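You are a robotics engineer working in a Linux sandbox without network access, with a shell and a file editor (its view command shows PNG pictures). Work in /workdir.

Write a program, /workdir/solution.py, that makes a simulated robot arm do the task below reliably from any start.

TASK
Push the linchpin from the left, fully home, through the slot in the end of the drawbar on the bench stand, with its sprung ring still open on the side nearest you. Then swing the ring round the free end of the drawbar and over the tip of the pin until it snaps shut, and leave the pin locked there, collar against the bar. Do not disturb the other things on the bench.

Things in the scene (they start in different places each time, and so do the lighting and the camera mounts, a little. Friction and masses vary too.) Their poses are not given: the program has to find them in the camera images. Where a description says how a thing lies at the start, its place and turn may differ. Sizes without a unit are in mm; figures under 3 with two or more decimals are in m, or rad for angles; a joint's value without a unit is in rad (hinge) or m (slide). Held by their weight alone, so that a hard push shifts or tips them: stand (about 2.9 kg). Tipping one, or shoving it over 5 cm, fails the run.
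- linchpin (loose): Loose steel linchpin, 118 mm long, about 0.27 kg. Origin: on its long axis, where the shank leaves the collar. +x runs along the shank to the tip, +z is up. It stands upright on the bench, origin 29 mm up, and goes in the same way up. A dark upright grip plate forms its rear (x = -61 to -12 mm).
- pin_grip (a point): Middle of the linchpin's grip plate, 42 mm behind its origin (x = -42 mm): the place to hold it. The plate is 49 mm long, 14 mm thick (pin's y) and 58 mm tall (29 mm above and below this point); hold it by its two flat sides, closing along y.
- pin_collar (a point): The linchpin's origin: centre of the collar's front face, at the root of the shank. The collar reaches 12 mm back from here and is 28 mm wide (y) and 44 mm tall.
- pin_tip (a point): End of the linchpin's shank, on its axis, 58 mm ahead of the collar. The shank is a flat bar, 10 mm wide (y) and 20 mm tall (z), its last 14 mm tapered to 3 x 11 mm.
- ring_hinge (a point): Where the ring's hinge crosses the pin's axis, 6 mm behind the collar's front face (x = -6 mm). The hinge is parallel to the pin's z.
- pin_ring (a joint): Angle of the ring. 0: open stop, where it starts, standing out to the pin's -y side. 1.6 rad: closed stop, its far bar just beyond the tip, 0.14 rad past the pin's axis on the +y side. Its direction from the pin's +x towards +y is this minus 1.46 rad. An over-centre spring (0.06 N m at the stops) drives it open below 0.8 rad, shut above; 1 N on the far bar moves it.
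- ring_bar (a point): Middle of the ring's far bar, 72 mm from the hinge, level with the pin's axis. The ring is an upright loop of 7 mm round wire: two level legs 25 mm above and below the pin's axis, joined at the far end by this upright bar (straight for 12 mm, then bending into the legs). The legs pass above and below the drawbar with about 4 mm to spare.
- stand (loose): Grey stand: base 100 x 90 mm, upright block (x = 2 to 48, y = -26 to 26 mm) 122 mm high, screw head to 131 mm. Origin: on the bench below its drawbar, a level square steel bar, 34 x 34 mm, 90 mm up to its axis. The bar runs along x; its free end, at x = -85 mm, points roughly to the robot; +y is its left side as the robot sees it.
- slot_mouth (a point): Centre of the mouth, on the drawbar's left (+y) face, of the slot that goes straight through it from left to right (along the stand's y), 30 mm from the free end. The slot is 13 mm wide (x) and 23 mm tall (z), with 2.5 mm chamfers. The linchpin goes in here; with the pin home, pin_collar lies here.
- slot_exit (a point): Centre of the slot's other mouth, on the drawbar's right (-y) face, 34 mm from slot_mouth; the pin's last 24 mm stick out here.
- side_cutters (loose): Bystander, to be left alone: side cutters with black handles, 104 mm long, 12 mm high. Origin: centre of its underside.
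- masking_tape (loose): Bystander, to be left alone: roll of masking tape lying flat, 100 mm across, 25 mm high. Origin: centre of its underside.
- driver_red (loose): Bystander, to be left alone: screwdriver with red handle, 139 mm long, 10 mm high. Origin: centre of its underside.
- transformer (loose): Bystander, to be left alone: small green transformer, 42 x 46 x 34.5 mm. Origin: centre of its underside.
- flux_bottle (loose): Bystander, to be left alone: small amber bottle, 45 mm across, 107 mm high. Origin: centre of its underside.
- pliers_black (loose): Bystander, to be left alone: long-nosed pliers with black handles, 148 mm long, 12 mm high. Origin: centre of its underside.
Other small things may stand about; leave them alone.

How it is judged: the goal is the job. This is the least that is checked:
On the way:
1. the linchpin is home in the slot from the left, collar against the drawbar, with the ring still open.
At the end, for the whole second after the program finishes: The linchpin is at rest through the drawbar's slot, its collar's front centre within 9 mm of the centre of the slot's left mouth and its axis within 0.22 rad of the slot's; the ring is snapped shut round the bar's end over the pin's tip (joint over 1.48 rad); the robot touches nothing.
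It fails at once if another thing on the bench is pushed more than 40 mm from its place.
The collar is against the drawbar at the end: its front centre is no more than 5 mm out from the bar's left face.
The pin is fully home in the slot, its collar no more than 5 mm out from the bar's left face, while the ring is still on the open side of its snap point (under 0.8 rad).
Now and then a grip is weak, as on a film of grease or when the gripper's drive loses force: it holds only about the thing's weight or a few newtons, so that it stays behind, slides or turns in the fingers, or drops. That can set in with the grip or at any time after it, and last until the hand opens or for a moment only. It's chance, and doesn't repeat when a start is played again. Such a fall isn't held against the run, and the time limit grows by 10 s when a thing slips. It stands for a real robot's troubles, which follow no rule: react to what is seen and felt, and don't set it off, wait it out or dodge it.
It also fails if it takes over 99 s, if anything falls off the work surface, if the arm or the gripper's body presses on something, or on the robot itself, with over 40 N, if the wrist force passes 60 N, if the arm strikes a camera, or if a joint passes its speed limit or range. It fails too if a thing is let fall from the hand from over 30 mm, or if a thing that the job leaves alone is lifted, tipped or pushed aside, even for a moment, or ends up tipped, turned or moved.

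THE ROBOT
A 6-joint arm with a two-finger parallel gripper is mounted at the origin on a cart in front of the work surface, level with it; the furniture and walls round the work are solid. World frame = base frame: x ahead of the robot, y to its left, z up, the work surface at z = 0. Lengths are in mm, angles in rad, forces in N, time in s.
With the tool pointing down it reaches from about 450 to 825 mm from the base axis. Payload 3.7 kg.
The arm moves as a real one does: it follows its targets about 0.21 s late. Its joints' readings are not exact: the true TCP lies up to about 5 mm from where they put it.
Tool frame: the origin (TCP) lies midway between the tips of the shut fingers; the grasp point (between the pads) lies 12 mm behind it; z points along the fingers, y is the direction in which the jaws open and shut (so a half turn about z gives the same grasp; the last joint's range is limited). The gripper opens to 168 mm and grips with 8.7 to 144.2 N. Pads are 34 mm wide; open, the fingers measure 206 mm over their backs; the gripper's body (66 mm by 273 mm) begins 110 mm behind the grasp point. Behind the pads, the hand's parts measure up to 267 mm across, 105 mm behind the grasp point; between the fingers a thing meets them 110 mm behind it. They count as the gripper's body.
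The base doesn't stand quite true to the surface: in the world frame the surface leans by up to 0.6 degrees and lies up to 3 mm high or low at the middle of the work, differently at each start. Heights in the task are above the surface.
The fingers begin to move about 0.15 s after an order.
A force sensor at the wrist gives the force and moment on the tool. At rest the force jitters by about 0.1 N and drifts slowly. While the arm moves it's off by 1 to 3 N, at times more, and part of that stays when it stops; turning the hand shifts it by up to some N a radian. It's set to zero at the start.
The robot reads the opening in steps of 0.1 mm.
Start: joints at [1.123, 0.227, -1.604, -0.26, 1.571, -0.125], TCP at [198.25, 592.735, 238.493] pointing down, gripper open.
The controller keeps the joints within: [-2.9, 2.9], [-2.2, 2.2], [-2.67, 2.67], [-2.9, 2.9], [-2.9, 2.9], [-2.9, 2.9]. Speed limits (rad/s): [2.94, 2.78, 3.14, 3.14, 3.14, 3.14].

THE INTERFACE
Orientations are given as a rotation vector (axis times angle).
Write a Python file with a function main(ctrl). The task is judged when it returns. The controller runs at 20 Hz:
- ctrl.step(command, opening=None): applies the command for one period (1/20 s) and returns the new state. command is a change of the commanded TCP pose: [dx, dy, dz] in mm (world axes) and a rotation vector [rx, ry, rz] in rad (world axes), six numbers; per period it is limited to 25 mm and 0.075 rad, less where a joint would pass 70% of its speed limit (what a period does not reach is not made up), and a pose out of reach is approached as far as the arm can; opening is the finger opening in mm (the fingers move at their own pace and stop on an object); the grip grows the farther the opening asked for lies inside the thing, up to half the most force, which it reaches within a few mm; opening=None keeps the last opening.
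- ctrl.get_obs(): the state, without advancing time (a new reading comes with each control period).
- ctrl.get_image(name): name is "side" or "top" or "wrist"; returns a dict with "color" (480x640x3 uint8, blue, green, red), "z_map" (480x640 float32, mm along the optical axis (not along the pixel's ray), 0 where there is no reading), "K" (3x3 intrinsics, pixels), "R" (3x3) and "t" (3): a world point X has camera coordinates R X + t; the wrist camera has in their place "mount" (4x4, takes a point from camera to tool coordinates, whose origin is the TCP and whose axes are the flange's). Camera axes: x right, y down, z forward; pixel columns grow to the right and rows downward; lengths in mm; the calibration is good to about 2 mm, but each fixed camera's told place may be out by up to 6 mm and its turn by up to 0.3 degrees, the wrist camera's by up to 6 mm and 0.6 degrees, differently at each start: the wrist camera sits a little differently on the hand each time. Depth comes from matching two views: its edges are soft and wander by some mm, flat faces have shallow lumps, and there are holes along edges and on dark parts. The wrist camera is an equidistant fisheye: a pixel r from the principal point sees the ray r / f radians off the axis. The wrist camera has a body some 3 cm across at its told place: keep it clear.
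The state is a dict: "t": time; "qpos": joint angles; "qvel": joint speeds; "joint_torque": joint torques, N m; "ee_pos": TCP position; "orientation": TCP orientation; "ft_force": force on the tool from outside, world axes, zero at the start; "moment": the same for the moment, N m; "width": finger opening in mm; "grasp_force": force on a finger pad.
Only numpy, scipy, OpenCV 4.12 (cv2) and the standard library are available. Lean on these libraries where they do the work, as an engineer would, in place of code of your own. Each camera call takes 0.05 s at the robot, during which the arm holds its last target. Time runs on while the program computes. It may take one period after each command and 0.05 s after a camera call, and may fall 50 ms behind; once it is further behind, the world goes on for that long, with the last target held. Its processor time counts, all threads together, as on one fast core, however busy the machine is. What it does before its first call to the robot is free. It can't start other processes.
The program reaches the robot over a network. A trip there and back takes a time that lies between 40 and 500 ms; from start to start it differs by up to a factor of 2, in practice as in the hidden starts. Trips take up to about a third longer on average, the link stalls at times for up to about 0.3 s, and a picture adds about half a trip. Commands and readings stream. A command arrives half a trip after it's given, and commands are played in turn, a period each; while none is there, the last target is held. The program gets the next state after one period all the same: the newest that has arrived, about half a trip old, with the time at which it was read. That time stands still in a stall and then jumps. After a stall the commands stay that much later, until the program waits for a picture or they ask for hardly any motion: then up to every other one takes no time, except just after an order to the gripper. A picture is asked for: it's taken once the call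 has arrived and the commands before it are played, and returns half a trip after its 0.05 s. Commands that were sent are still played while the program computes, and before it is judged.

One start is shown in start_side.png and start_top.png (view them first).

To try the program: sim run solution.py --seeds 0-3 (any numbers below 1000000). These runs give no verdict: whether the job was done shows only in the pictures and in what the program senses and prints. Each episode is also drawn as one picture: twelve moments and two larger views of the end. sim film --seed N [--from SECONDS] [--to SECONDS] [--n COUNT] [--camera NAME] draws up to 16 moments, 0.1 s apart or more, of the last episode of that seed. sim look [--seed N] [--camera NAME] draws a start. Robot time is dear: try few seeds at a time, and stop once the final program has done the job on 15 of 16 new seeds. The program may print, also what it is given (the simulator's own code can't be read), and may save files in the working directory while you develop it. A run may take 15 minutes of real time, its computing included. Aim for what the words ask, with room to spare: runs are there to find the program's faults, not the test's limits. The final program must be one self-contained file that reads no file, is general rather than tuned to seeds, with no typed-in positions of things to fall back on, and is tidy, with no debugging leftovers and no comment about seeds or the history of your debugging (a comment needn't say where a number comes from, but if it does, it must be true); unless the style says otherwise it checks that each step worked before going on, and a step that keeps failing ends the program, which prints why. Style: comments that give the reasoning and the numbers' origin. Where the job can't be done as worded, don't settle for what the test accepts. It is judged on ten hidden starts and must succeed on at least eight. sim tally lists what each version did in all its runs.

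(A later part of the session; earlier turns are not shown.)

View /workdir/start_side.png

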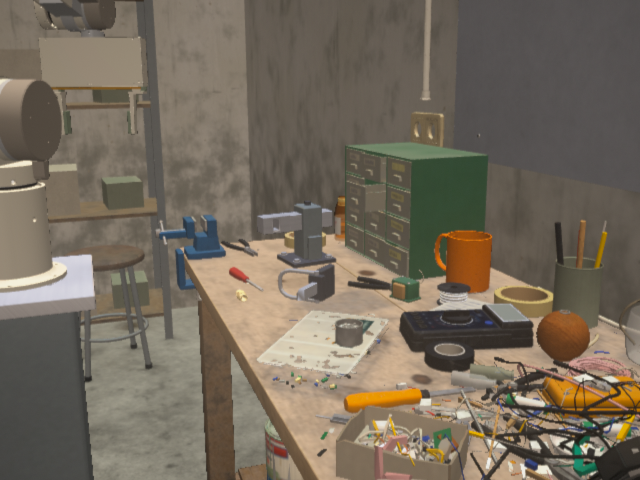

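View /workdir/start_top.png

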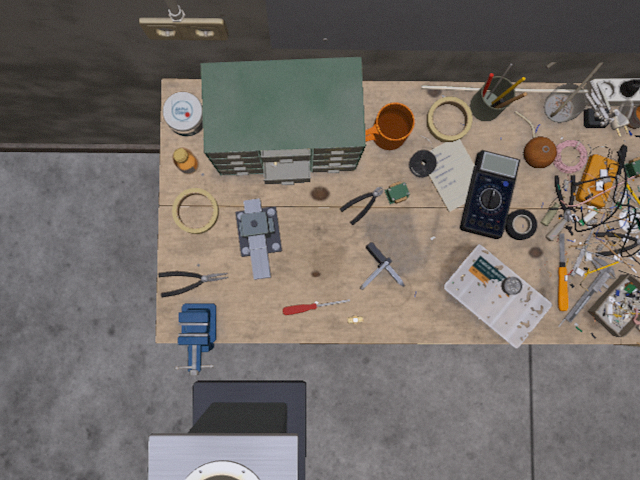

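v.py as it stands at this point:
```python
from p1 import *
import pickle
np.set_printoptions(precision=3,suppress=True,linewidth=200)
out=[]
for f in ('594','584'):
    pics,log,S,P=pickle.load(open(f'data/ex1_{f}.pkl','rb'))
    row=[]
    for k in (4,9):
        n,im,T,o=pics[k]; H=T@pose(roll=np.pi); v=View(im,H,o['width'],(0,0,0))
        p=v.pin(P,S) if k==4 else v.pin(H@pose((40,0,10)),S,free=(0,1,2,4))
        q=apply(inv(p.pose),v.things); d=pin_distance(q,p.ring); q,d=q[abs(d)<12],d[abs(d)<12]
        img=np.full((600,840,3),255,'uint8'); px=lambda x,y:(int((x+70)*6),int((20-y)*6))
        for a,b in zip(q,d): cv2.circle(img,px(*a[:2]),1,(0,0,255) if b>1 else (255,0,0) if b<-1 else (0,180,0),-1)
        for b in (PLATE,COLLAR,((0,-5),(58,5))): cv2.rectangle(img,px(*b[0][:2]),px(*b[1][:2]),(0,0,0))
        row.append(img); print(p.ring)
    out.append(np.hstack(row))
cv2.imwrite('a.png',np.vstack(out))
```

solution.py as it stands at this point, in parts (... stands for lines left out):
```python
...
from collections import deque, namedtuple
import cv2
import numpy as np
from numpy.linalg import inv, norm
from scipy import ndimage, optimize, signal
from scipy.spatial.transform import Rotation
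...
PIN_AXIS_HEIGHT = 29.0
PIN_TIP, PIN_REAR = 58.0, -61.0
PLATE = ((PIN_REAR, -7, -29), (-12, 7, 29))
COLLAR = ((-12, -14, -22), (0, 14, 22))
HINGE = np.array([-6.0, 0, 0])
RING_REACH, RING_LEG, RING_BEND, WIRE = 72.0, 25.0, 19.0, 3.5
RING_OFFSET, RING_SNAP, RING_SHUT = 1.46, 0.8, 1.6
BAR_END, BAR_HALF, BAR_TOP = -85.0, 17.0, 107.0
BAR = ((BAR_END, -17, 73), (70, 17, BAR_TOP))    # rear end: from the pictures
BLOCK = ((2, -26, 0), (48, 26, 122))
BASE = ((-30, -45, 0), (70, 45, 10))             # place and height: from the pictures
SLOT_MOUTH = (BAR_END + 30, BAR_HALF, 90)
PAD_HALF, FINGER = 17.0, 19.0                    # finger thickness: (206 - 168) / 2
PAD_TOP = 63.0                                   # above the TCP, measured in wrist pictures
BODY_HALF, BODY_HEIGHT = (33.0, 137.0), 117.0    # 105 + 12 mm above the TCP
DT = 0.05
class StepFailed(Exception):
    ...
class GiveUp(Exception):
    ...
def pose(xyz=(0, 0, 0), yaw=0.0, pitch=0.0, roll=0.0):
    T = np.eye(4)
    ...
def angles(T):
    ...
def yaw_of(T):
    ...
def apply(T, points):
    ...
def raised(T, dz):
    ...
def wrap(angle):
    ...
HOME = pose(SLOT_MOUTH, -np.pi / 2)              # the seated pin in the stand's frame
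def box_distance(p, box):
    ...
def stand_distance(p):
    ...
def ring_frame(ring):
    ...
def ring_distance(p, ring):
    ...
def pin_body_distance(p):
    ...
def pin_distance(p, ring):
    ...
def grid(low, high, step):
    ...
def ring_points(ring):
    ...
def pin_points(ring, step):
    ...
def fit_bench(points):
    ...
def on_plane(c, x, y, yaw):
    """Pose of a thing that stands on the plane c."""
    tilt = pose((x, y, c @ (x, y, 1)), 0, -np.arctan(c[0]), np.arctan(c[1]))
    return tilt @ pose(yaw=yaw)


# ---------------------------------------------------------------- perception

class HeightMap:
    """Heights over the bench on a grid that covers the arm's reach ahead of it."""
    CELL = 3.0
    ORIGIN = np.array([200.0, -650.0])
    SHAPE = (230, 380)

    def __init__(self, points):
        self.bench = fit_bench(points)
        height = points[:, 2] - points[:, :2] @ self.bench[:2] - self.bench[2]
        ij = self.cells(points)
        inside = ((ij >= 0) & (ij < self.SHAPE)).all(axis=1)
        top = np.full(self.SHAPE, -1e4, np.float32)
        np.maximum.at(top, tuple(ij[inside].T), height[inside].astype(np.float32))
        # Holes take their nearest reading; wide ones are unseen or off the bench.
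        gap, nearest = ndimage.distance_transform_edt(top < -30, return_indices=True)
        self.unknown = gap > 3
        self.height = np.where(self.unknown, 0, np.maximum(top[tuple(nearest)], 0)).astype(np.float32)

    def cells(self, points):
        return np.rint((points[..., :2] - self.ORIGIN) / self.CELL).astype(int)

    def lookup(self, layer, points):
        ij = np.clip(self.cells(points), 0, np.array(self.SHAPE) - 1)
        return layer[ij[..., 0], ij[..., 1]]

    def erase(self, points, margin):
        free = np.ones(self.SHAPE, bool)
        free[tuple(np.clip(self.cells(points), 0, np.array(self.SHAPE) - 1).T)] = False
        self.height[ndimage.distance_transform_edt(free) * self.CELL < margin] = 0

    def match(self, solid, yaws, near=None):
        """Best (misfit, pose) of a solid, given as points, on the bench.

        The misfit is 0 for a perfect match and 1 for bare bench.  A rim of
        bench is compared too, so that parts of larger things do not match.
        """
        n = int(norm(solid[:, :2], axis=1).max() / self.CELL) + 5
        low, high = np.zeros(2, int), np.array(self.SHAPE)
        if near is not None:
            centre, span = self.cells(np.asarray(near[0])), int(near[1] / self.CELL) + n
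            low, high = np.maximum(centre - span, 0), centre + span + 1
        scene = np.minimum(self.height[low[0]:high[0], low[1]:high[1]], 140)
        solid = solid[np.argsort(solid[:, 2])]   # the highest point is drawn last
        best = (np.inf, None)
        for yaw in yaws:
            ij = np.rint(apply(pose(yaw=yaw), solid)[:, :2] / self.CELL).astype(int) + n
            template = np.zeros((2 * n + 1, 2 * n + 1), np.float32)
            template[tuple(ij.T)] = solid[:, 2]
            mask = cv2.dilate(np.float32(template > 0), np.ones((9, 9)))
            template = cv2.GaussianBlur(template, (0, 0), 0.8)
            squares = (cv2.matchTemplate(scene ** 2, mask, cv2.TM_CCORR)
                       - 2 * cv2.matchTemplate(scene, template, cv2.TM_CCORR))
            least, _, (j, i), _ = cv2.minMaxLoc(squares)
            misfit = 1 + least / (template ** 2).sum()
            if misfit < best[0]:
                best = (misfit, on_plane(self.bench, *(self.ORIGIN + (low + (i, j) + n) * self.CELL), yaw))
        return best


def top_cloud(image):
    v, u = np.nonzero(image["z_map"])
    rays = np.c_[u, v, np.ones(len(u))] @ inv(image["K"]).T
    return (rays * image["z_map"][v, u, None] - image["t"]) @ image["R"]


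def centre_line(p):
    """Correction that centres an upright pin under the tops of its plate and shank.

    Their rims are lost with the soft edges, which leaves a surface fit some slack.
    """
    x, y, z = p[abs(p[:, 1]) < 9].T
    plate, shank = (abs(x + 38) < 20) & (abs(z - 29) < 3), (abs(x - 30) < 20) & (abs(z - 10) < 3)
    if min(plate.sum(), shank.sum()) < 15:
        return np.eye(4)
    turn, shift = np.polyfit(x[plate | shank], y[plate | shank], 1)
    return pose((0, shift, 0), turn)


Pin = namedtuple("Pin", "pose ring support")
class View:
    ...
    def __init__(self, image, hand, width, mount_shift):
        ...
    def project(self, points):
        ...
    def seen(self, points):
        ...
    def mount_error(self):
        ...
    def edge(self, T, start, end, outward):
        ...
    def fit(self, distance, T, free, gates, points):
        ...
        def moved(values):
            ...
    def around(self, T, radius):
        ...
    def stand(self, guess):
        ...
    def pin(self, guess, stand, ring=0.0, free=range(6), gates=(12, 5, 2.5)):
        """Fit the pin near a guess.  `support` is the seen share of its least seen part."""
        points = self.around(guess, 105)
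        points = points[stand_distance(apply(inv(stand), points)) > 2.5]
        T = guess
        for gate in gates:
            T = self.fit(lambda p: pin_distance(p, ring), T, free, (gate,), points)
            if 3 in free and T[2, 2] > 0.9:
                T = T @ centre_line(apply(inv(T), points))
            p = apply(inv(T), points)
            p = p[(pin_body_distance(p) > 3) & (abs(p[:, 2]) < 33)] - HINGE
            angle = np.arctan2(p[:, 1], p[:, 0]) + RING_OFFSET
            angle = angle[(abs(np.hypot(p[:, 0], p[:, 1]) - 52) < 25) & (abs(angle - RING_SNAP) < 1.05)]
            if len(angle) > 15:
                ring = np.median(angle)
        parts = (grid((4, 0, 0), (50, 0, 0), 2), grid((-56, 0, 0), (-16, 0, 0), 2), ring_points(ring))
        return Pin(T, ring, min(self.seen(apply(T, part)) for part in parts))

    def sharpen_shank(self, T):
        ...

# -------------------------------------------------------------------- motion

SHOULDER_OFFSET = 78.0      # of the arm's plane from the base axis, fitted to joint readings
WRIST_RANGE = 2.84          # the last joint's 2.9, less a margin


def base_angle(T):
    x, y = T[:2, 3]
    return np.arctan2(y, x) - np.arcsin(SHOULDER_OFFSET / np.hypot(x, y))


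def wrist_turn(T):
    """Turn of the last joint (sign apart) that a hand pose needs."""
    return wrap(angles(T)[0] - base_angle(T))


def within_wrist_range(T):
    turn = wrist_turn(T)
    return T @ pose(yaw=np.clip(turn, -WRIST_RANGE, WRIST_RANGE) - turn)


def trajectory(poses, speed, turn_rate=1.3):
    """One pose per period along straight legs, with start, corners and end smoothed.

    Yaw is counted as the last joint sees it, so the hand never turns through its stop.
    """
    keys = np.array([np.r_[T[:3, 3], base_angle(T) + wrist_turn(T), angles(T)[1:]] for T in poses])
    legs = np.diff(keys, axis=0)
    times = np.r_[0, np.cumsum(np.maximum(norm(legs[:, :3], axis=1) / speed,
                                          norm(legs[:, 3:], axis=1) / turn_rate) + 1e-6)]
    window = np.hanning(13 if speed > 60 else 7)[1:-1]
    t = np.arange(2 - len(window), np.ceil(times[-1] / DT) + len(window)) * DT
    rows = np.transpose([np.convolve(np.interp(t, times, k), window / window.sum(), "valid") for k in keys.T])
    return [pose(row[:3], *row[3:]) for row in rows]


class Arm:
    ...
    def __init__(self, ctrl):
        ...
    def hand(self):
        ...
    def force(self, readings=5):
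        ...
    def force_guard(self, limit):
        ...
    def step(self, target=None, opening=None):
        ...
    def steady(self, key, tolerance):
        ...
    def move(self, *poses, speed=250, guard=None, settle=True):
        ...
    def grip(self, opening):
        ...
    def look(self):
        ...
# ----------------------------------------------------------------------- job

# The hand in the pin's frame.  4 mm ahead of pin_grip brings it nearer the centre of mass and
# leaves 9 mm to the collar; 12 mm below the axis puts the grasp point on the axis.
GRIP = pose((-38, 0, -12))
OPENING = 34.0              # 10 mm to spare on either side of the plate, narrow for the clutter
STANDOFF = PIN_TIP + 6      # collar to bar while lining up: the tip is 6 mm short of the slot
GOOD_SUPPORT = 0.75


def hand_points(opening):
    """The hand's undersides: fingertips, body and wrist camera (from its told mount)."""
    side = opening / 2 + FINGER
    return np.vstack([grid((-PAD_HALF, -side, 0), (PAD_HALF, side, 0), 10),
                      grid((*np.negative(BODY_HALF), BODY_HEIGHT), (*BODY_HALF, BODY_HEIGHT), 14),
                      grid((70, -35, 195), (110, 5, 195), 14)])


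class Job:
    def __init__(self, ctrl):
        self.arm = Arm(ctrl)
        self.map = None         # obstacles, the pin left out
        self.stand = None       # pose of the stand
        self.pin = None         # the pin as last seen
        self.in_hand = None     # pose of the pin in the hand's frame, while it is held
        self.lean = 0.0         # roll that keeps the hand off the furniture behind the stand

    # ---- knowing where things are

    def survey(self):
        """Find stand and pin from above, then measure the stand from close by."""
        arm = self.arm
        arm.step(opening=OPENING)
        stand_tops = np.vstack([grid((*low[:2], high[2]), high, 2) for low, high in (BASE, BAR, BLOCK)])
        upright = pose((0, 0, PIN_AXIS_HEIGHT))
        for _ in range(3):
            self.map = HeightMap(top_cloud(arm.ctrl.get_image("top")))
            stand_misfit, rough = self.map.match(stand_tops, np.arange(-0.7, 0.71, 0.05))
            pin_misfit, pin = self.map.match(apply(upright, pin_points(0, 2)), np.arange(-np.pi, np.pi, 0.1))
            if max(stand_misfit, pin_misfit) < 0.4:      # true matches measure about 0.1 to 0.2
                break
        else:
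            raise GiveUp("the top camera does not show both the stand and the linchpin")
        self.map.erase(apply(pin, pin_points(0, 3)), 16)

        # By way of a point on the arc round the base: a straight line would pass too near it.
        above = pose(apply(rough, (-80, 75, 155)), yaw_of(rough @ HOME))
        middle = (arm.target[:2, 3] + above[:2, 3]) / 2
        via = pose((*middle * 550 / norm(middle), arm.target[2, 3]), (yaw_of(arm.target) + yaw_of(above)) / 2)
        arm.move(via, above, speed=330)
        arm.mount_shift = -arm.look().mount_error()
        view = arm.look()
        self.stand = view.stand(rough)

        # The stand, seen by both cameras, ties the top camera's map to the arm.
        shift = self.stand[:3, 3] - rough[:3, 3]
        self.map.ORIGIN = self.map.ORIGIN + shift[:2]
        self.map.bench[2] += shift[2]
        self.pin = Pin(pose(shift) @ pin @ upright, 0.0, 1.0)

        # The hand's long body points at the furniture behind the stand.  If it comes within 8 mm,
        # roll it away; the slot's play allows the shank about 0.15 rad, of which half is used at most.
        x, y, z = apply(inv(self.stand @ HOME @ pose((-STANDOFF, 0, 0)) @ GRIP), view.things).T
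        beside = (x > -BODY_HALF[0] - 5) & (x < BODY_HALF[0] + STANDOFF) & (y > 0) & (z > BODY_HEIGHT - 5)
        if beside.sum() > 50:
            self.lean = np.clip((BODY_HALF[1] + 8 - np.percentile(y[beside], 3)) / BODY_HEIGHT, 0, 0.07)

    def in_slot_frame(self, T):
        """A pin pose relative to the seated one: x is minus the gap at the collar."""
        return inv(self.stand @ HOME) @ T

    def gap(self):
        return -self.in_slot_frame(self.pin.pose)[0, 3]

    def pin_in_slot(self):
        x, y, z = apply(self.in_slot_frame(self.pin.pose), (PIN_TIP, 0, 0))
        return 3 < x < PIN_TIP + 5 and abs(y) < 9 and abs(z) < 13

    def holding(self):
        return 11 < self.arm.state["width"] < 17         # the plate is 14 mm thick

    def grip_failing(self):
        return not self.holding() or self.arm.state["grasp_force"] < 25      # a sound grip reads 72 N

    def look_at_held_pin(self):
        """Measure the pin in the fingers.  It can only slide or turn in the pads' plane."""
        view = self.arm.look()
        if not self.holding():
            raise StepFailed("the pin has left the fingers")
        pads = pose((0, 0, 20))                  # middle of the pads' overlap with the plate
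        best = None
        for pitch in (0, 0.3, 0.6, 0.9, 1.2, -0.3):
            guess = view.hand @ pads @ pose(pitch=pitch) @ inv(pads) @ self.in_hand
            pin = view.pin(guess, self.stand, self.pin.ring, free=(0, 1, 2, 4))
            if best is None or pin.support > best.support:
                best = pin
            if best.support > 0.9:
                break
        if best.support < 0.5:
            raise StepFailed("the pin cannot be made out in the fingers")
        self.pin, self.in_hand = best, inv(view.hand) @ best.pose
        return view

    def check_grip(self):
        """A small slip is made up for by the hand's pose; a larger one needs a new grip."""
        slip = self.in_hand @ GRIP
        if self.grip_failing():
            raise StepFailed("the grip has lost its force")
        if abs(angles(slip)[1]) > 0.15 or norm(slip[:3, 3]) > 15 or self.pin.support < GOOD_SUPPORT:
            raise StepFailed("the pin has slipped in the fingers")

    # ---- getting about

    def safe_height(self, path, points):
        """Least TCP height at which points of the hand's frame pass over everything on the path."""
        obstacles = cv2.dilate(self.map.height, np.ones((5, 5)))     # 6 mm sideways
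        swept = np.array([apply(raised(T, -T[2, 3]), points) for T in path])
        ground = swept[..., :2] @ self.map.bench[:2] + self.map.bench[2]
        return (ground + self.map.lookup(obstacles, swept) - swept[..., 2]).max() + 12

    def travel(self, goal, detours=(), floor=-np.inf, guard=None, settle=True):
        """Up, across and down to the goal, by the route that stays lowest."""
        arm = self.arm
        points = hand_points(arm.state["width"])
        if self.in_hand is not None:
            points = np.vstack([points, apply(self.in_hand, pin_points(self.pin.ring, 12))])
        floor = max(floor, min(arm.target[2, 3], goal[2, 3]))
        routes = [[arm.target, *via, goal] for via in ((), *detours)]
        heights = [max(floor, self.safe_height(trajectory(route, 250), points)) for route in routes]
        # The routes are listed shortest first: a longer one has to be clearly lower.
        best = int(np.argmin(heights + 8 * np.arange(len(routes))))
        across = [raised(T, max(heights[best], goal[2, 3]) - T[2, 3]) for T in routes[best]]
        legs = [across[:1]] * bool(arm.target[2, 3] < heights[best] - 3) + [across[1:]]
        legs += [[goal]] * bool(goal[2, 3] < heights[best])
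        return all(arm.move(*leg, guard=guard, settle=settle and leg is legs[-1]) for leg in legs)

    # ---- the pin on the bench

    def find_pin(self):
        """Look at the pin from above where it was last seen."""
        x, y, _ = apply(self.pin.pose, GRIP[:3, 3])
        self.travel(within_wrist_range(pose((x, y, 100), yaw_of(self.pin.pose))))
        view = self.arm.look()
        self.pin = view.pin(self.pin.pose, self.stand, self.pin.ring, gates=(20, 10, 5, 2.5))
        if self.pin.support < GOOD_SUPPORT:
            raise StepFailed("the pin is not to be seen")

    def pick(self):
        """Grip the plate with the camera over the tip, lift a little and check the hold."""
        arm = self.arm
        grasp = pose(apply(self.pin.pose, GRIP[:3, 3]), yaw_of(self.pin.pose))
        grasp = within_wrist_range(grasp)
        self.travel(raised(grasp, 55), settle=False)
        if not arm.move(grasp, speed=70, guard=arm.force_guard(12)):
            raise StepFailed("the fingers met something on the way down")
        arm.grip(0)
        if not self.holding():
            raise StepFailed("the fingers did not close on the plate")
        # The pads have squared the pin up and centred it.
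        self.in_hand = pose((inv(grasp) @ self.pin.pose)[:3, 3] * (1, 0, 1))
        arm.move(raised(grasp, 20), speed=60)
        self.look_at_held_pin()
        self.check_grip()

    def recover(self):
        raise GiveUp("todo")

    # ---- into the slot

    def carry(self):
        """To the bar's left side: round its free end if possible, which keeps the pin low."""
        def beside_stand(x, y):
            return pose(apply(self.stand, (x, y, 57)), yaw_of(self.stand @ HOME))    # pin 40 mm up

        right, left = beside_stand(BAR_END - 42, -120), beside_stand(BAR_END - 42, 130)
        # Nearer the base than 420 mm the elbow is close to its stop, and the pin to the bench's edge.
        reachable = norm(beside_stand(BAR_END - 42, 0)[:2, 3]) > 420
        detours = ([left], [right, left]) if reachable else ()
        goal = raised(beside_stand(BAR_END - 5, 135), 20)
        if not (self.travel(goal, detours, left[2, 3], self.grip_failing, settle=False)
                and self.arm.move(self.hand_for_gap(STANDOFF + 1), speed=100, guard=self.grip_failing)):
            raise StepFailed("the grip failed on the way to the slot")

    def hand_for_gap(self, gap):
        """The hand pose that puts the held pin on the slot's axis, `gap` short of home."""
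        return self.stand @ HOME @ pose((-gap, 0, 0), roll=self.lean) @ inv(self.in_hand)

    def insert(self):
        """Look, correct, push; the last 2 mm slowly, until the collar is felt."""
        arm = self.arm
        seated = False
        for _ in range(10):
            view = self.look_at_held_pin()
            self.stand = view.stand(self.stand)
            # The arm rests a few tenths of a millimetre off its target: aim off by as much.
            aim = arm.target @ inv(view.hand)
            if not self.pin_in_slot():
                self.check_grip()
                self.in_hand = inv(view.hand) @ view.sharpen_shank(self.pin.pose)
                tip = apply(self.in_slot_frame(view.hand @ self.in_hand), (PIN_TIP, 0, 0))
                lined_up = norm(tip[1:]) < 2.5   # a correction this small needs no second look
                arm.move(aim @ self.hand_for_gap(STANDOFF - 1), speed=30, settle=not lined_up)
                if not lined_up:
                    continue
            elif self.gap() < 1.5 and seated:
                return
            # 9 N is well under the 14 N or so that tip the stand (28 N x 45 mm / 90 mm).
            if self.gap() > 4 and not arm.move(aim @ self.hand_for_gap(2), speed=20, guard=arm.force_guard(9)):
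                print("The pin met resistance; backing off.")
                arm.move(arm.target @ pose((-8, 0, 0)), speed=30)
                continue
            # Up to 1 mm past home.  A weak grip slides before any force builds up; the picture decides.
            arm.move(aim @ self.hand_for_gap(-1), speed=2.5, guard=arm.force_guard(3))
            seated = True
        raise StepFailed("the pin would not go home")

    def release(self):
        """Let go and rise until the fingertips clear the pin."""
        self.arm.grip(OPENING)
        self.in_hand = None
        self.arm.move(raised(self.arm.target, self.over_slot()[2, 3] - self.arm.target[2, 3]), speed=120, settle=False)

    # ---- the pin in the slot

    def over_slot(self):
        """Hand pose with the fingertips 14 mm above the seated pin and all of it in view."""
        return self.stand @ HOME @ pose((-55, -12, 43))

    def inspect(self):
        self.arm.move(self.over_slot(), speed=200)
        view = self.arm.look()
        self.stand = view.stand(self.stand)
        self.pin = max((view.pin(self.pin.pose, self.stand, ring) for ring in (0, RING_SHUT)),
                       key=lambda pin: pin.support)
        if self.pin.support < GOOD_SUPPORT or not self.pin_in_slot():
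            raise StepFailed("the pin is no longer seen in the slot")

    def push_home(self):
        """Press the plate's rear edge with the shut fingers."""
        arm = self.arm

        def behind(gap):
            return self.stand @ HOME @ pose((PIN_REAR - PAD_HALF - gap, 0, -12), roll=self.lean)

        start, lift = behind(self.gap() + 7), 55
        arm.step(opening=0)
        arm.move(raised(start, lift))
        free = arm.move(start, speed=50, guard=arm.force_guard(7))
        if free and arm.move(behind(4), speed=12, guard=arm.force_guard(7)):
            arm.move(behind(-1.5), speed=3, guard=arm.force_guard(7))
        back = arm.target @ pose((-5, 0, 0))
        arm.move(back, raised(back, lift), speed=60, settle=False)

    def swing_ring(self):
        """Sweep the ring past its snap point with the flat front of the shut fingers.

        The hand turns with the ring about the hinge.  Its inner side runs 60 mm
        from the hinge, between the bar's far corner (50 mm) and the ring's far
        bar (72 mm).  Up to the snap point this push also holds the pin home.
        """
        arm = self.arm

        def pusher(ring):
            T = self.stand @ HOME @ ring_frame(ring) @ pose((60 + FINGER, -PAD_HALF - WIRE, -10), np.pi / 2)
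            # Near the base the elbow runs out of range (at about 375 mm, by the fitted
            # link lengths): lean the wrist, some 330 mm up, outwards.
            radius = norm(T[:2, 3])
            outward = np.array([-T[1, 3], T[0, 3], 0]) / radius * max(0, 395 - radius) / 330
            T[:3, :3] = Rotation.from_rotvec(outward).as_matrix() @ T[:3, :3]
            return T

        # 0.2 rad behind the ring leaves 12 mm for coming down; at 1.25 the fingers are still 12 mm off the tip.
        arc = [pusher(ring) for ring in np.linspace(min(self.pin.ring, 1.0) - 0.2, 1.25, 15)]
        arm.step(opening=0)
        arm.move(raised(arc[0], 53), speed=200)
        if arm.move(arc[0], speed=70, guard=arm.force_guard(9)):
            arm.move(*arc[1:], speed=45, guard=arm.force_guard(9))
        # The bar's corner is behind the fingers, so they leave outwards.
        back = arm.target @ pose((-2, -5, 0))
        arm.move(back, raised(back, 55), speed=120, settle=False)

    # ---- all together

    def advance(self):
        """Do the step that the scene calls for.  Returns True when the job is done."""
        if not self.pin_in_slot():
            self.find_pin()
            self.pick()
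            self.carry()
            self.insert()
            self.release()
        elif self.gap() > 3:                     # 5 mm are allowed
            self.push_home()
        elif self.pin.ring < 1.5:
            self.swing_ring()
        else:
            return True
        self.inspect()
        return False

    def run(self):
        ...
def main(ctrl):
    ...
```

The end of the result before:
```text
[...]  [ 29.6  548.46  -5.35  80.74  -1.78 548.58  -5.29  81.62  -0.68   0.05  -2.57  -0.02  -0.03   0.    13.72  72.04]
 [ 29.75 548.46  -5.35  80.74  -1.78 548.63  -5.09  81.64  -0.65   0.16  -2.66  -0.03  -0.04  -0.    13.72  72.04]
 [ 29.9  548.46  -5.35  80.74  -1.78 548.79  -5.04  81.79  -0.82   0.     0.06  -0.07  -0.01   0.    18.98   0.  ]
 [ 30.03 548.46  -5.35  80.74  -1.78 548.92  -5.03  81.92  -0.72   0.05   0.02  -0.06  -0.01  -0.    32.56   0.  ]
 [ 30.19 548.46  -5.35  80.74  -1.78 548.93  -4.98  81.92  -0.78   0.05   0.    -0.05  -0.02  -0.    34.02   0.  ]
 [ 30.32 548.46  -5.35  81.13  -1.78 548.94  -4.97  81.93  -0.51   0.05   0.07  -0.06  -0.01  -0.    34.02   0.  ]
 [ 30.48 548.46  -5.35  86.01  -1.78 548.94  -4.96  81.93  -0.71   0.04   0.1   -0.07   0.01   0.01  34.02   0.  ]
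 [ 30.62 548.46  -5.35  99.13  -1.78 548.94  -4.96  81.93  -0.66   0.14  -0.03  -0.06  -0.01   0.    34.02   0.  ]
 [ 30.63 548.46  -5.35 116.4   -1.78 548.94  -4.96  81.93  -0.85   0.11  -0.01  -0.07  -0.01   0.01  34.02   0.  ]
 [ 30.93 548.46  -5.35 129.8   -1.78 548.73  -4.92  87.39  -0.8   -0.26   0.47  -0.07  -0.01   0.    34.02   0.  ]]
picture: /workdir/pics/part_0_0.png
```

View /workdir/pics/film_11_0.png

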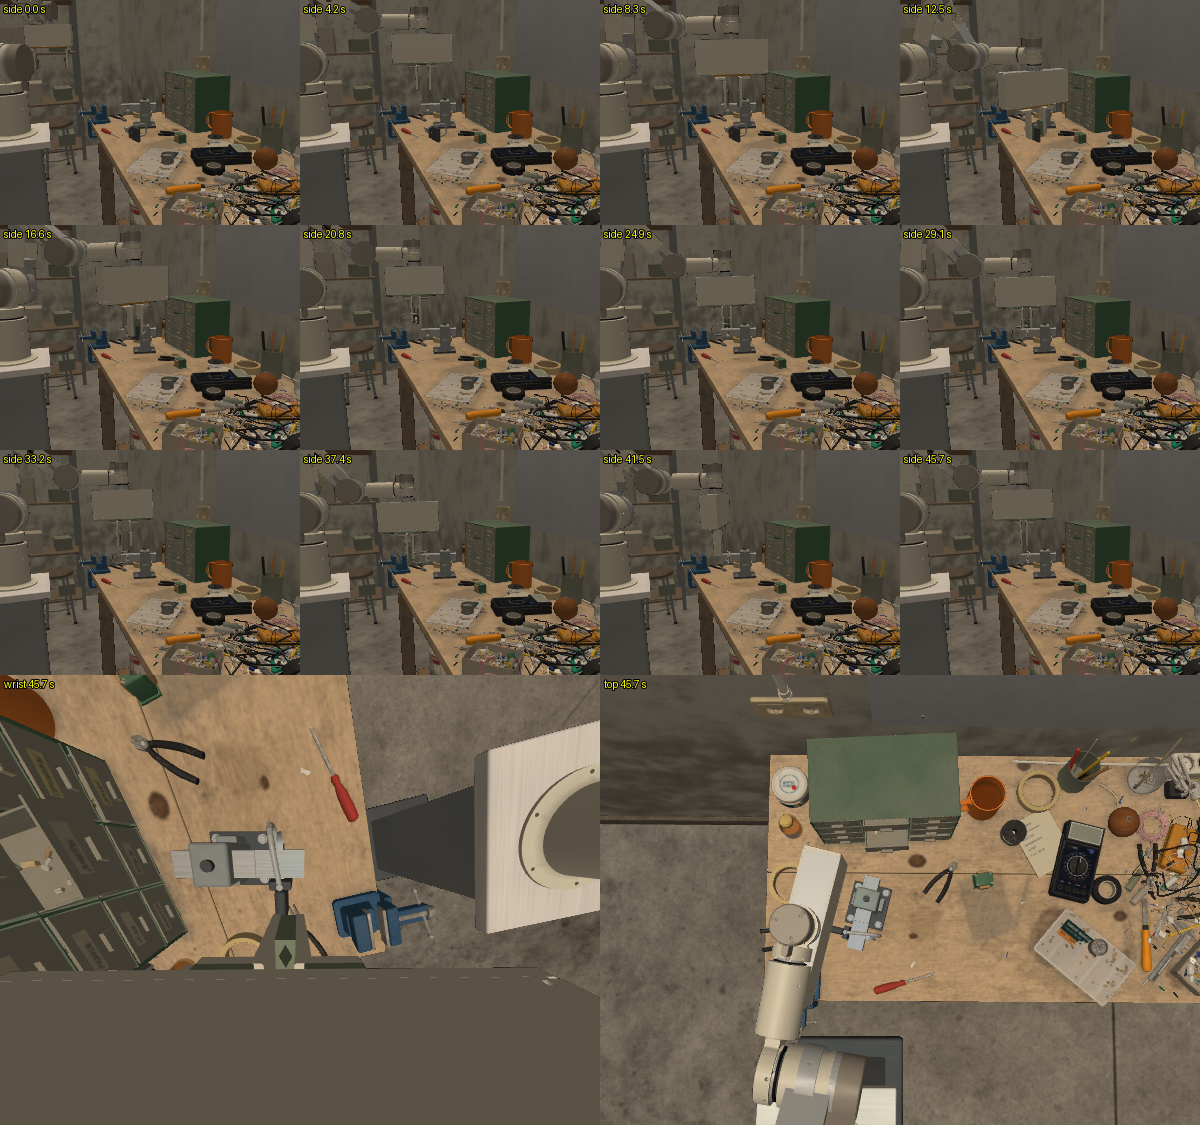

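```bash
cd /workdir; cat > ed.py <<'E'
s=open('solution.py').read()
def rep(a,b):
    global s
    assert s.count(a)==1,(s.count(a),a)
    s=s.replace(a,b)
def between(a,b,new):
    global s
    i=s.index(a); j=s.index(b,i); s=s[:i]+new+s[j:]
def save(): open('solution.py','w').write(s)
E
python3 - <<'E'
from ed import *
rep("def centre_line(p):","def centre_line(p, may_turn):")
rep("""    turn, shift = np.polyfit(x[plate | shank], y[plate | shank], 1)
""","""    x, y = x[plate | shank], y[plate | shank]
    turn, shift = np.polyfit(x, y, 1) if may_turn else (0, y.mean())
""")
rep("""            if 3 in free and T[2, 2] > 0.9:
                T = T @ centre_line(apply(inv(T), points))""","""            if T[2, 2] > 0.9:
                T = T @ centre_line(apply(inv(T), points), 3 in free)""")
between("    ORIGIN = np.array","    def lookup",'''    SHAPE = (230, 380)

    def __init__(self, points):
        self.origin = np.array([200.0, -650.0])
        self.bench = fit_bench(points)
        top = self.highest(points, self.bench)
        # Holes take their nearest reading; wide ones are unseen or off the bench.
        gap, nearest = ndimage.distance_transform_edt(top < -30, return_indices=True)
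        self.unknown = gap > 3
        self.height = np.where(self.unknown, 0, np.maximum(top[tuple(nearest)], 0)).astype(np.float32)

    def highest(self, points, bench):
        height = points[:, 2] - points[:, :2] @ bench[:2] - bench[2]
        ij = self.cells(points)
        inside = ((ij >= 0) & (ij < self.SHAPE)).all(axis=1)
        top = np.full(self.SHAPE, -np.inf, np.float32)
        np.maximum.at(top, tuple(ij[inside].T), height[inside].astype(np.float32))
        return top

    def merge(self, points, bench):
        """Add a wrist picture: it shows the flat tools that the top camera's noise hides."""
        top = self.highest(points, bench)
        seen = top > -30
        self.height[seen] = np.maximum(top, np.where(self.height > 40, self.height, 0))[seen]

    def cells(self, points):
        return np.rint((points[..., :2] - self.origin) / self.CELL).astype(int)

    def clearance(self, points):
        """Height of points over the bench or over whatever stands within 6 mm of them."""
        obstacles = self.lookup(cv2.dilate(self.height, np.ones((5, 5))), points)
        return points[..., 2] - points[..., :2] @ self.bench[:2] - self.bench[2] - obstacles

''')
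rep('''        self.map.ORIGIN = self.map.ORIGIN + shift[:2]
        self.map.bench[2] += shift[2]
''','''        self.map.origin += shift[:2]
        self.map.bench[2] += shift[2]
''')
rep('''upright, 0.0, 1.0)
''','''upright, 0.0, 1.0)
        self.map.merge(view.points[norm(view.points - self.pin.pose[:3, 3], axis=1) > 100], view.bench)
''')
between("    def safe_height","    def hand_for_gap",'''    def travel(self, goal, guard=None, settle=True):
        """Up, straight across with 12 mm to spare under hand and pin, and down to the goal."""
        arm = self.arm
        points = hand_points(arm.state["width"])
        if self.in_hand is not None:
            points = np.vstack([points, apply(self.in_hand, pin_points(self.pin.ring, 10))])
        start = arm.target
        swept = np.array([apply(raised(T, -T[2, 3]), points) for T in trajectory((start, goal), 200)])
        height = 12 - self.map.clearance(swept).min()
        rise, drop = (max(0, height - T[2, 3]) for T in (start, goal))
        legs = [raised(start, rise)] if rise > 3 else []
        legs += [raised(goal, drop), goal] if drop > 3 else [goal]
        return all(arm.move(leg, guard=guard, settle=settle and leg is goal) for leg in legs)

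    # ---- the pin on the bench

    def search(self, view):
        """The best fit to what is new on the bench, for each way in which the pin can lie."""
        best = view.pin(self.pin.pose, self.stand, self.pin.ring, gates=(20, 10, 5, 2.5))
        if best.support > 0.9:
            return best
        scene = HeightMap(view.points)
        cells = np.stack(np.indices(scene.SHAPE), -1) * scene.CELL + scene.origin
        known = self.map.lookup(cv2.dilate(self.map.height, np.ones((3, 3))), cells)
        scene.height[(scene.height < known + 5) | (scene.height > 100)] = 0
        matches = []
        for ring in (0.0, RING_SHUT):
            for roll in np.arange(4) * np.pi / 2:
                solid = apply(pose(roll=roll), pin_points(ring, 2))
                rest = -solid[:, 2].min()
                misfit, T = scene.match(solid + (0, 0, rest), np.arange(-np.pi, np.pi, 0.15),
                                        near=(view.camera[:3, 3], 220))
                matches.append((misfit, T @ pose((0, 0, rest), roll=roll), ring))
        matches.sort(key=lambda match: match[0])
        fits = [view.pin(T, self.stand, ring) for _, T, ring in matches[:4]]
        return max([best] + fits, key=lambda pin: pin.support)

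    def find_pin(self):
        """Look where the pin was last seen; failing that, from higher up and on both sides of the stand."""
        x, y, z = apply(self.pin.pose, GRIP[:3, 3])
        lookouts = [within_wrist_range(pose((x, y, 100 if z < 35 else 160), yaw_of(self.pin.pose)))]
        lookouts += [pose(apply(self.stand, (-90, y, 170)), yaw_of(self.stand @ HOME)) for y in (190, -30, -190)]
        for lookout in lookouts:
            self.travel(lookout)
            view = self.arm.look()
            self.pin = self.search(view)
            if self.pin.support > GOOD_SUPPORT:
                points = view.points[::2]
                others = pin_distance(apply(inv(self.pin.pose), points), self.pin.ring) > 12
                self.map.merge(points[others], view.bench)
                self.map.erase(apply(self.pin.pose, pin_points(self.pin.ring, 3)), 7)
                return
        raise GiveUp("the linchpin is nowhere to be seen")

    def pick(self, backwards=False):
        """Grip the plate, with the camera over the tip unless `backwards`, and lift it a little."""
        arm = self.arm
        grasp = pose(apply(self.pin.pose, GRIP[:3, 3]), yaw_of(self.pin.pose) + np.pi * backwards)
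        grasp = within_wrist_range(grasp)
        # Grip higher up the plate if a tool lies under the fingers or the stand under the hand.
        clearance = self.map.clearance(apply(grasp, hand_points(OPENING))).min()
        grasp = raised(grasp, np.clip(6 - clearance, 0, 14))
        self.travel(raised(grasp, 55), settle=False)
        if not arm.move(grasp, speed=70, guard=arm.force_guard(12)):
            raise StepFailed("the fingers met something on the way down")
        arm.grip(0)
        if not self.holding():
            raise StepFailed("the fingers did not close on the plate")
        # The pads have squared the pin up and centred it.
        self.in_hand = pose((inv(grasp) @ self.pin.pose)[:3, 3] * (1, 0, 1), np.pi * backwards)
        self.as_gripped = self.in_hand
        arm.move(raised(grasp, 20), speed=60)

    def free_spot(self):
        """Hand pose over the nearest bare patch of bench from which the pin can be picked again."""
        footprint = pin_points(self.pin.ring, 8) * (1, 1, 0)
        hand = apply(GRIP, hand_points(OPENING)) + (0, 0, PIN_AXIS_HEIGHT)
        edge = cv2.dilate(np.uint8(self.map.unknown), np.ones((11, 11)))     # 15 mm from the bench's edge
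        here = self.arm.target @ self.in_hand
        shifts = grid((-300, -300, 0), (300, 300, 0), 12)
        shifts[:, 2] = shifts[:, :2] @ self.map.bench[:2]
        best = (np.inf, None)
        for turn in np.arange(-1.5, 1.51, 0.3):
            spot = on_plane(self.map.bench, *here[:2, 3], yaw_of(here) + turn)
            feet = apply(spot, np.unique(footprint, axis=0)) + shifts[:, None]
            clutter = -self.map.clearance(feet).min(axis=1)
            room = self.map.clearance(apply(spot, hand) + shifts[:, None]).min(axis=1)
            x, y, _ = (apply(spot, GRIP[:3, 3]) + shifts).T
            usable = ((clutter < 9) & (room > 3) & ~self.map.lookup(edge, feet).any(axis=1)
                      & (abs(np.hypot(x, y) - 600) < 170)
                      & (abs(wrap(yaw_of(spot) - base_angle(x, y))) < WRIST_RANGE - 0.1))
            # Bare bench reads up to about 3 mm in the wrist pictures.
            cost = np.where(usable, norm(shifts, axis=1) + 50 * abs(turn) + 30 * np.maximum(clutter - 3, 0), np.inf)
            if cost.min() < best[0]:
                about_pin = pose(here[:3, 3] + shifts[np.argmin(cost)], turn) @ pose(-here[:3, 3])
                best = (cost.min(), about_pin @ self.arm.target)
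        if best[1] is None:
            raise GiveUp("there is no free place to put the linchpin down")
        return best[1]

    def put_down(self):
        """Stand the held pin on the bench, even if it hangs askew, and let go."""
        arm = self.arm
        solid = pin_points(self.pin.ring, 10)

        def height(T, bench):
            p = apply(T, solid)
            return (p[:, 2] - p[:, :2] @ bench[:2] - bench[2]).min()

        if height(arm.target @ self.in_hand, self.map.bench) > 6:
            if not self.travel(self.free_spot(), guard=lambda: not self.holding()):
                raise StepFailed("the pin has left the fingers")
        # Held backwards, the pin is hidden by the hand.
        view = self.look_at_held_pin() if self.in_hand[1, 1] > 0 else arm.look()
        now = arm.target @ self.in_hand
        pads = apply(inv(self.in_hand), PAD_CENTRE)
        tip = apply(now, (PIN_TIP, 0, 0))
        # Touch down, then lower the pads in an arc about the tip: held lightly, the pin pivots level.
        path = []
        for pitch in np.linspace(-np.arcsin(now[2, 0]), 0, 8):
            T = pose(tip, yaw_of(now), pitch) @ pose((-PIN_TIP, 0, 0))
            T = raised(T, 1 - height(T, view.bench))
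            path.append(pose(apply(T, pads) - PAD_CENTRE, yaw_of(arm.target)))
        self.pin = self.pin._replace(pose=T)
        arm.move(path[0], speed=60, guard=arm.force_guard(12))
        arm.step(opening=LIGHT_GRIP)
        arm.move(*path[1:], speed=35, guard=arm.force_guard(15))
        self.release()

    # ---- into the slot

    def carry(self):
        """Low over the bench to the bar's right side, turning on the way, then over the bar.

        Staying low keeps a fall harmless for as long as possible.  The way round
        the bar's end would be lower still, but swings the ring into the vice.
        """
        self.check_grip()
        staging = pose(apply(self.stand, (SLOT_MOUTH[0], -110, 60)), yaw_of(self.stand @ HOME))
        if not self.travel(staging, self.grip_failing):
            raise StepFailed("the grip failed on the way to the stand")
        self.check_grip()                        # a drooping pin would catch on the bar
        if not self.travel(self.hand_for_gap(STANDOFF + 3), self.grip_failing):
            raise StepFailed("the grip failed on the way over the bar")

''')
rep("    def match(self, solid, yaws, near=None):","    def match(self, solid, yaws, near=None):")
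between("def base_angle","def within_wrist",'''def base_angle(x, y):
    return np.arctan2(y, x) - np.arcsin(np.minimum(SHOULDER_OFFSET / np.hypot(x, y), 1))


def wrist_turn(T):
    """Turn of the last joint (sign apart) that a hand pose needs."""
    return wrap(angles(T)[0] - base_angle(*T[:2, 3]))


''')
rep("base_angle(T) + wrist_turn(T)","base_angle(*T[:2, 3]) + wrist_turn(T)")
rep("GOOD_SUPPORT = 0.75","""PAD_CENTRE = np.array([0, 0, 20.0])     # middle of the pads' overlap with the plate, in the hand's frame
LIGHT_GRIP = 13.5           # barely inside the 14 mm plate
GOOD_SUPPORT = 0.75""")
rep("        pads = pose((0, 0, 20))                  # middle of the pads' overlap with the plate\n","        pads = pose(PAD_CENTRE)\n")
rep("        self.lean = 0.0  ","        self.as_gripped = None  # the same at the moment of gripping\n        self.lean = 0.0  ")
between("    def check_grip","    # ---- getting",'''    def check_grip(self):
        """A small slip is made up for by the hand's pose; a larger one needs a new grip."""
        view = self.look_at_held_pin()
        slip = self.in_hand @ inv(self.as_gripped)
        if self.grip_failing():
            raise StepFailed("the grip has lost its force")
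        if abs(angles(slip)[1]) > 0.15 or norm(slip[:3, 3]) > 12 or self.pin.support < GOOD_SUPPORT:
            raise StepFailed("the pin has slipped in the fingers")
        return view

''')
rep('''            view = self.look_at_held_pin()
            self.stand''','''            # Once the slot carries the pin, a weak grip does no harm: the pads come up against the collar.
            view = self.look_at_held_pin() if entered else self.check_grip()
            self.stand''')
rep("        seated = False\n","        entered = seated = False\n")
rep('''                self.check_grip()
                self.in_hand = inv''','''                if entered:
                    raise StepFailed("the pin did not enter the slot")
                self.in_hand = inv''')
rep('''                return
            # 9 N''','''                return
            entered = True
            # 9 N''')
between("    def release","    # ---- the pin in the slot",'''    def release(self):
        """Let go and rise until the fingertips clear the plate, which they overlap by 41 mm."""
        self.arm.grip(OPENING)
        self.in_hand = None
        self.arm.move(raised(self.arm.target, 55), speed=120, settle=False)

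''')
rep('''        self.arm.move(self.over_slot(), speed=200)''','''        self.arm.move(self.over_slot(), speed=200)''')
between("    def advance","def main(",'''    def recover(self):
        """After a failed step: get the hand empty and find the pin again."""
        arm = self.arm
        if self.in_hand is not None:
            try:
                self.look_at_held_pin()
                if self.pin_in_slot() and self.gap() < 20:   # deep enough to stay and be pushed home
                    self.release()
                else:
                    if self.pin_in_slot():
                        out = (self.stand @ HOME)[:3, 0] * (self.gap() - STANDOFF)
                        arm.move(pose(out) @ arm.target, speed=25, guard=arm.force_guard(12))
                        self.look_at_held_pin()
                    self.put_down()
            except StepFailed:
                if self.holding():
                    raise
                self.pin = self.pin._replace(pose=arm.target @ self.in_hand)
                self.release()
        else:
            self.release()
        self.find_pin()

    def advance(self):
        """Do the step that the scene calls for.  Returns True when the job is done."""
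        if self.pin_in_slot():
            # Let go, the pin sags about 0.1 rad in the slot's play: with the collar's lower
            # part on the bar, its centre is then 2 to 3 mm out.  5 mm are allowed.
            if self.gap() > (4.0 if self.pressed else 3.0):
                self.push_home()
            elif self.pin.ring < 1.5:
                self.swing_ring()
            else:
                return True
            self.inspect()
        elif self.pin.pose[2, 2] < 0.9:
            raise GiveUp("lying")
        elif self.pin.ring > RING_SNAP:
            raise GiveUp("ring shut")
        elif abs(wrist_turn(self.pin.pose @ GRIP)) > WRIST_RANGE + 0.08:     # the pads square up the rest
            # The wrist cannot bring the camera over the tip: first turn the pin, held the other way round.
            self.pick(backwards=True)
            self.put_down()
            self.find_pin()
        else:
            self.pick()
            self.carry()
            self.insert()
            self.release()
            self.inspect()
        return False

    def run(self):
        self.survey()
        self.find_pin()
        for _ in range(10):     # a clean run takes three rounds
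            try:
                if self.advance():
                    print(f"Done: collar {self.gap():.1f} mm from the bar, ring at {self.pin.ring:.2f} rad.")
                    return
            except StepFailed as why:
                print(f"At {self.arm.state['t']:.0f} s: {why}.")
                self.recover()
        raise GiveUp("the steps keep failing")


''')
rep("        self.lean = 0.0  ","        self.pressed = False    # whether the pin has been pushed home since the ring was last moved\n        self.lean = 0.0  ")
rep("        start, lift = behind","        self.pressed = True\n        start, lift = behind")
rep("        # 0.2 rad behind","        self.pressed = False\n        # 0.2 rad behind")
save()
E
cat > inj.py <<'E'

# ---- fault injection (development only): loosen the fingers at a set time after the first grip
PLAN=@PLAN@
_step2=Arm.step; INJ={'t0':None,'st':0}
def step2(s,target=None,opening=None):
    pl=PLAN.get(ID[0]); t=s.state['t']
    if pl:
        if INJ['t0'] is None and s.state['grasp_force']>50: INJ['t0']=t
        if INJ['t0'] is not None:
            if INJ['st']==0 and t>INJ['t0']+pl[0]: INJ['st']=1; INJ['n']=0; opening=pl[1]; print('INJECT',t,s.target[:3,3])
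            elif INJ['st']==1:
                INJ['n']+=1
                if opening is not None: INJ['st']=2
                elif INJ['n']>=pl[2]: INJ['st']=2; opening=0
    _step2(s,target,opening)
Arm.step=step2
E
cat > mk.sh <<'E'
cat solution.py dbg.py > t.py; sed "s/@PLAN@/${1:-dict()}/" inj.py >> t.py
E
cat > v.py <<'E'
from solution import *
import pickle,glob
np.set_printoptions(precision=2,suppress=True,linewidth=200)
for f in glob.glob('data/run*'):
    L,P=pickle.load(open(f,'rb'))
    for t,im,H,w,m in P[1:]:
        if abs(w-14)<1:
            v=View(im,H,w,m); p=v.pin(H@inv(GRIP),pose(),free=(0,1,2,4)); print(f,round(t),(inv(H)@p.pose)[:3,3],(inv(H)@v.sharpen_shank(p.pose))[:3,3], np.array([v.edge(p.pose,(16,5*s,10),(42,5*s,10),(0,s,0)) for s in (1,-1)]))
E
python3 v.py; sh mk.sh; sim run t.py --seeds 0,27,33
```

```text
data/run_159567.pkl 15 [36.79 -0.61 11.28] [36.79 -0.71 11.28] [-0.5 -0.3]
data/run_159567.pkl 23 [36.67 -0.74 11.4 ] [36.67 -0.69 11.4 ] [-0.4 -0.5]
data/run_159567.pkl 29 [42.91 -0.19 16.18] [42.91 -1.69 16.18] [-2.2  0.8]
data/run_171375.pkl 13 [37.74 -0.33 11.68] [37.74 -0.23 11.68] [-0.4 -0.6]
data/run_171375.pkl 19 [37.62 -0.41 11.77] [37.62 -0.11 11.77] [-0.1 -0.7]
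data/run_171375.pkl 26 [39.84 -0.96 17.65] [39.84 -0.96 17.65] [-2.5 -2.5]
data/run_165802.pkl 15 [37.35  0.18 11.16] [37.35  0.28 11.16] [-0.5 -0.7]
data/run_165802.pkl 23 [37.43  0.31 11.22] [37.43  0.26 11.22] [-0.6 -0.5]
data/run_165802.pkl 30 [40.03  0.74 16.65] [40.03  0.74 16.65] [-2.5 -2.6]
seed 0: stopped at 0.45 s: the program stopped with an error, or used up its computing time (0.45 s)
  peaks (forces smoothed over 0.04 s; joint_speed as a share of its limit): {'wrist_N': 0.05, 'joint_speed': 0.0}
  printed:
    Traceback (most recent call last):
      File "/workdir/t.py", line 970, in g
        try: return f(s,*a,**k)
                    ~^^^^^^^^^^
      File "/workdir/t.py", line 552, in survey
        stand_misfit, rough = self.map.match(stand_tops, np.arange(-0.7, 0.71, 0.05))
                              ~~~~~~~~~~~~~~^^^^^^^^^^^^^^^^^^^^^^^^^^^^^^^^^^^^^^^^^
      File "/workdir/t.py", line 231, in match
        best = (misfit, on_plane(self.bench, *(self.ORIGIN + (low + (i, j) + n) * self.CELL), yaw))
                                               ^^^^^^^^^^^
    AttributeError: 'HeightMap' object has no attribute 'ORIGIN'
    
    During handling of the above exception, another exception occurred:
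    
    Traceback (most recent call last):
      File "/workdir/t.py", line 987, in main
        try: _main(ctrl)
             ~~~~~^^^^^^
      File "/workdir/t.py", line 950, in main
        Job(ctrl).run()
        ~~~~~~~~~~~~~^^
      File "/workdir/t.py", line 934, in run
        self.survey()
        ~~~~~~~~~~~^^
      File "/workdir/t.py", line 973, in g
        if name=='survey': m+='id %s stand %s mount %s lean %.3f'%(ID[0],f6(s.stand),s.arm.mount_shift,s.lean)
                                                                         ~~^^^^^^^^^
      File "/workdir/t.py", line 958, in f6
        def f6(T): return str(T[:3,3].round(1))+np.array2string(angles(T),precision=3)
                              ~^^^^^^
    TypeError: 'NoneType' object is not subscriptable
    qmax [1.12 0.23 1.6  0.26 1.57 0.13]
seed 27: stopped at 0.59 s: the program stopped with an error, or used up its computing time (0.59 s)
  peaks (forces smoothed over 0.04 s; joint_speed as a share of its limit): {'wrist_N': 0.07, 'joint_speed': 0.0}
  printed:
    Traceback (most recent call last):
      File "/workdir/t.py", line 970, in g
        try: return f(s,*a,**k)
                    ~^^^^^^^^^^
      File "/workdir/t.py", line 552, in survey
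        stand_misfit, rough = self.map.match(stand_tops, np.arange(-0.7, 0.71, 0.05))
                              ~~~~~~~~~~~~~~^^^^^^^^^^^^^^^^^^^^^^^^^^^^^^^^^^^^^^^^^
      File "/workdir/t.py", line 231, in match
        best = (misfit, on_plane(self.bench, *(self.ORIGIN + (low + (i, j) + n) * self.CELL), yaw))
                                               ^^^^^^^^^^^
    AttributeError: 'HeightMap' object has no attribute 'ORIGIN'
    
    During handling of the above exception, another exception occurred:
    
    Traceback (most recent call last):
      File "/workdir/t.py", line 987, in main
        try: _main(ctrl)
             ~~~~~^^^^^^
      File "/workdir/t.py", line 950, in main
        Job(ctrl).run()
        ~~~~~~~~~~~~~^^
      File "/workdir/t.py", line 934, in run
        self.survey()
        ~~~~~~~~~~~^^
      File "/workdir/t.py", line 973, in g
        if name=='survey': m+='id %s stand %s mount %s lean %.3f'%(ID[0],f6(s.stand),s.arm.mount_shift,s.lean)
                                                                         ~~^^^^^^^^^
      File "/workdir/t.py", line 958, in f6
        def f6(T): return str(T[:3,3].round(1))+np.array2string(angles(T),precision=3)
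                              ~^^^^^^
    TypeError: 'NoneType' object is not subscriptable
    qmax [1.12 0.23 1.6  0.26 1.57 0.13]
seed 33: stopped at 0.57 s: the program stopped with an error, or used up its computing time (0.57 s)
  peaks (forces smoothed over 0.04 s; joint_speed as a share of its limit): {'wrist_N': 0.07, 'joint_speed': 0.0}
  printed:
    Traceback (most recent call last):
      File "/workdir/t.py", line 970, in g
        try: return f(s,*a,**k)
                    ~^^^^^^^^^^
      File "/workdir/t.py", line 552, in survey
        stand_misfit, rough = self.map.match(stand_tops, np.arange(-0.7, 0.71, 0.05))
                              ~~~~~~~~~~~~~~^^^^^^^^^^^^^^^^^^^^^^^^^^^^^^^^^^^^^^^^^
      File "/workdir/t.py", line 231, in match
        best = (misfit, on_plane(self.bench, *(self.ORIGIN + (low + (i, j) + n) * self.CELL), yaw))
                                               ^^^^^^^^^^^
    AttributeError: 'HeightMap' object has no attribute 'ORIGIN'
    
    During handling of the above exception, another exception occurred:
    
    Traceback (most recent call last):
      File "/workdir/t.py", line 987, in main
        try: _main(ctrl)
             ~~~~~^^^^^^
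      File "/workdir/t.py", line 950, in main
        Job(ctrl).run()
        ~~~~~~~~~~~~~^^
      File "/workdir/t.py", line 934, in run
        self.survey()
        ~~~~~~~~~~~^^
      File "/workdir/t.py", line 973, in g
        if name=='survey': m+='id %s stand %s mount %s lean %.3f'%(ID[0],f6(s.stand),s.arm.mount_shift,s.lean)
                                                                         ~~^^^^^^^^^
      File "/workdir/t.py", line 958, in f6
        def f6(T): return str(T[:3,3].round(1))+np.array2string(angles(T),precision=3)
                              ~^^^^^^
    TypeError: 'NoneType' object is not subscriptable
    qmax [1.12 0.23 1.6  0.26 1.57 0.13]
seed 27 drawn, picture: /workdir/pics/film_14_27.png
seed 33 drawn, picture: /workdir/pics/film_14_33.png
3 run
```

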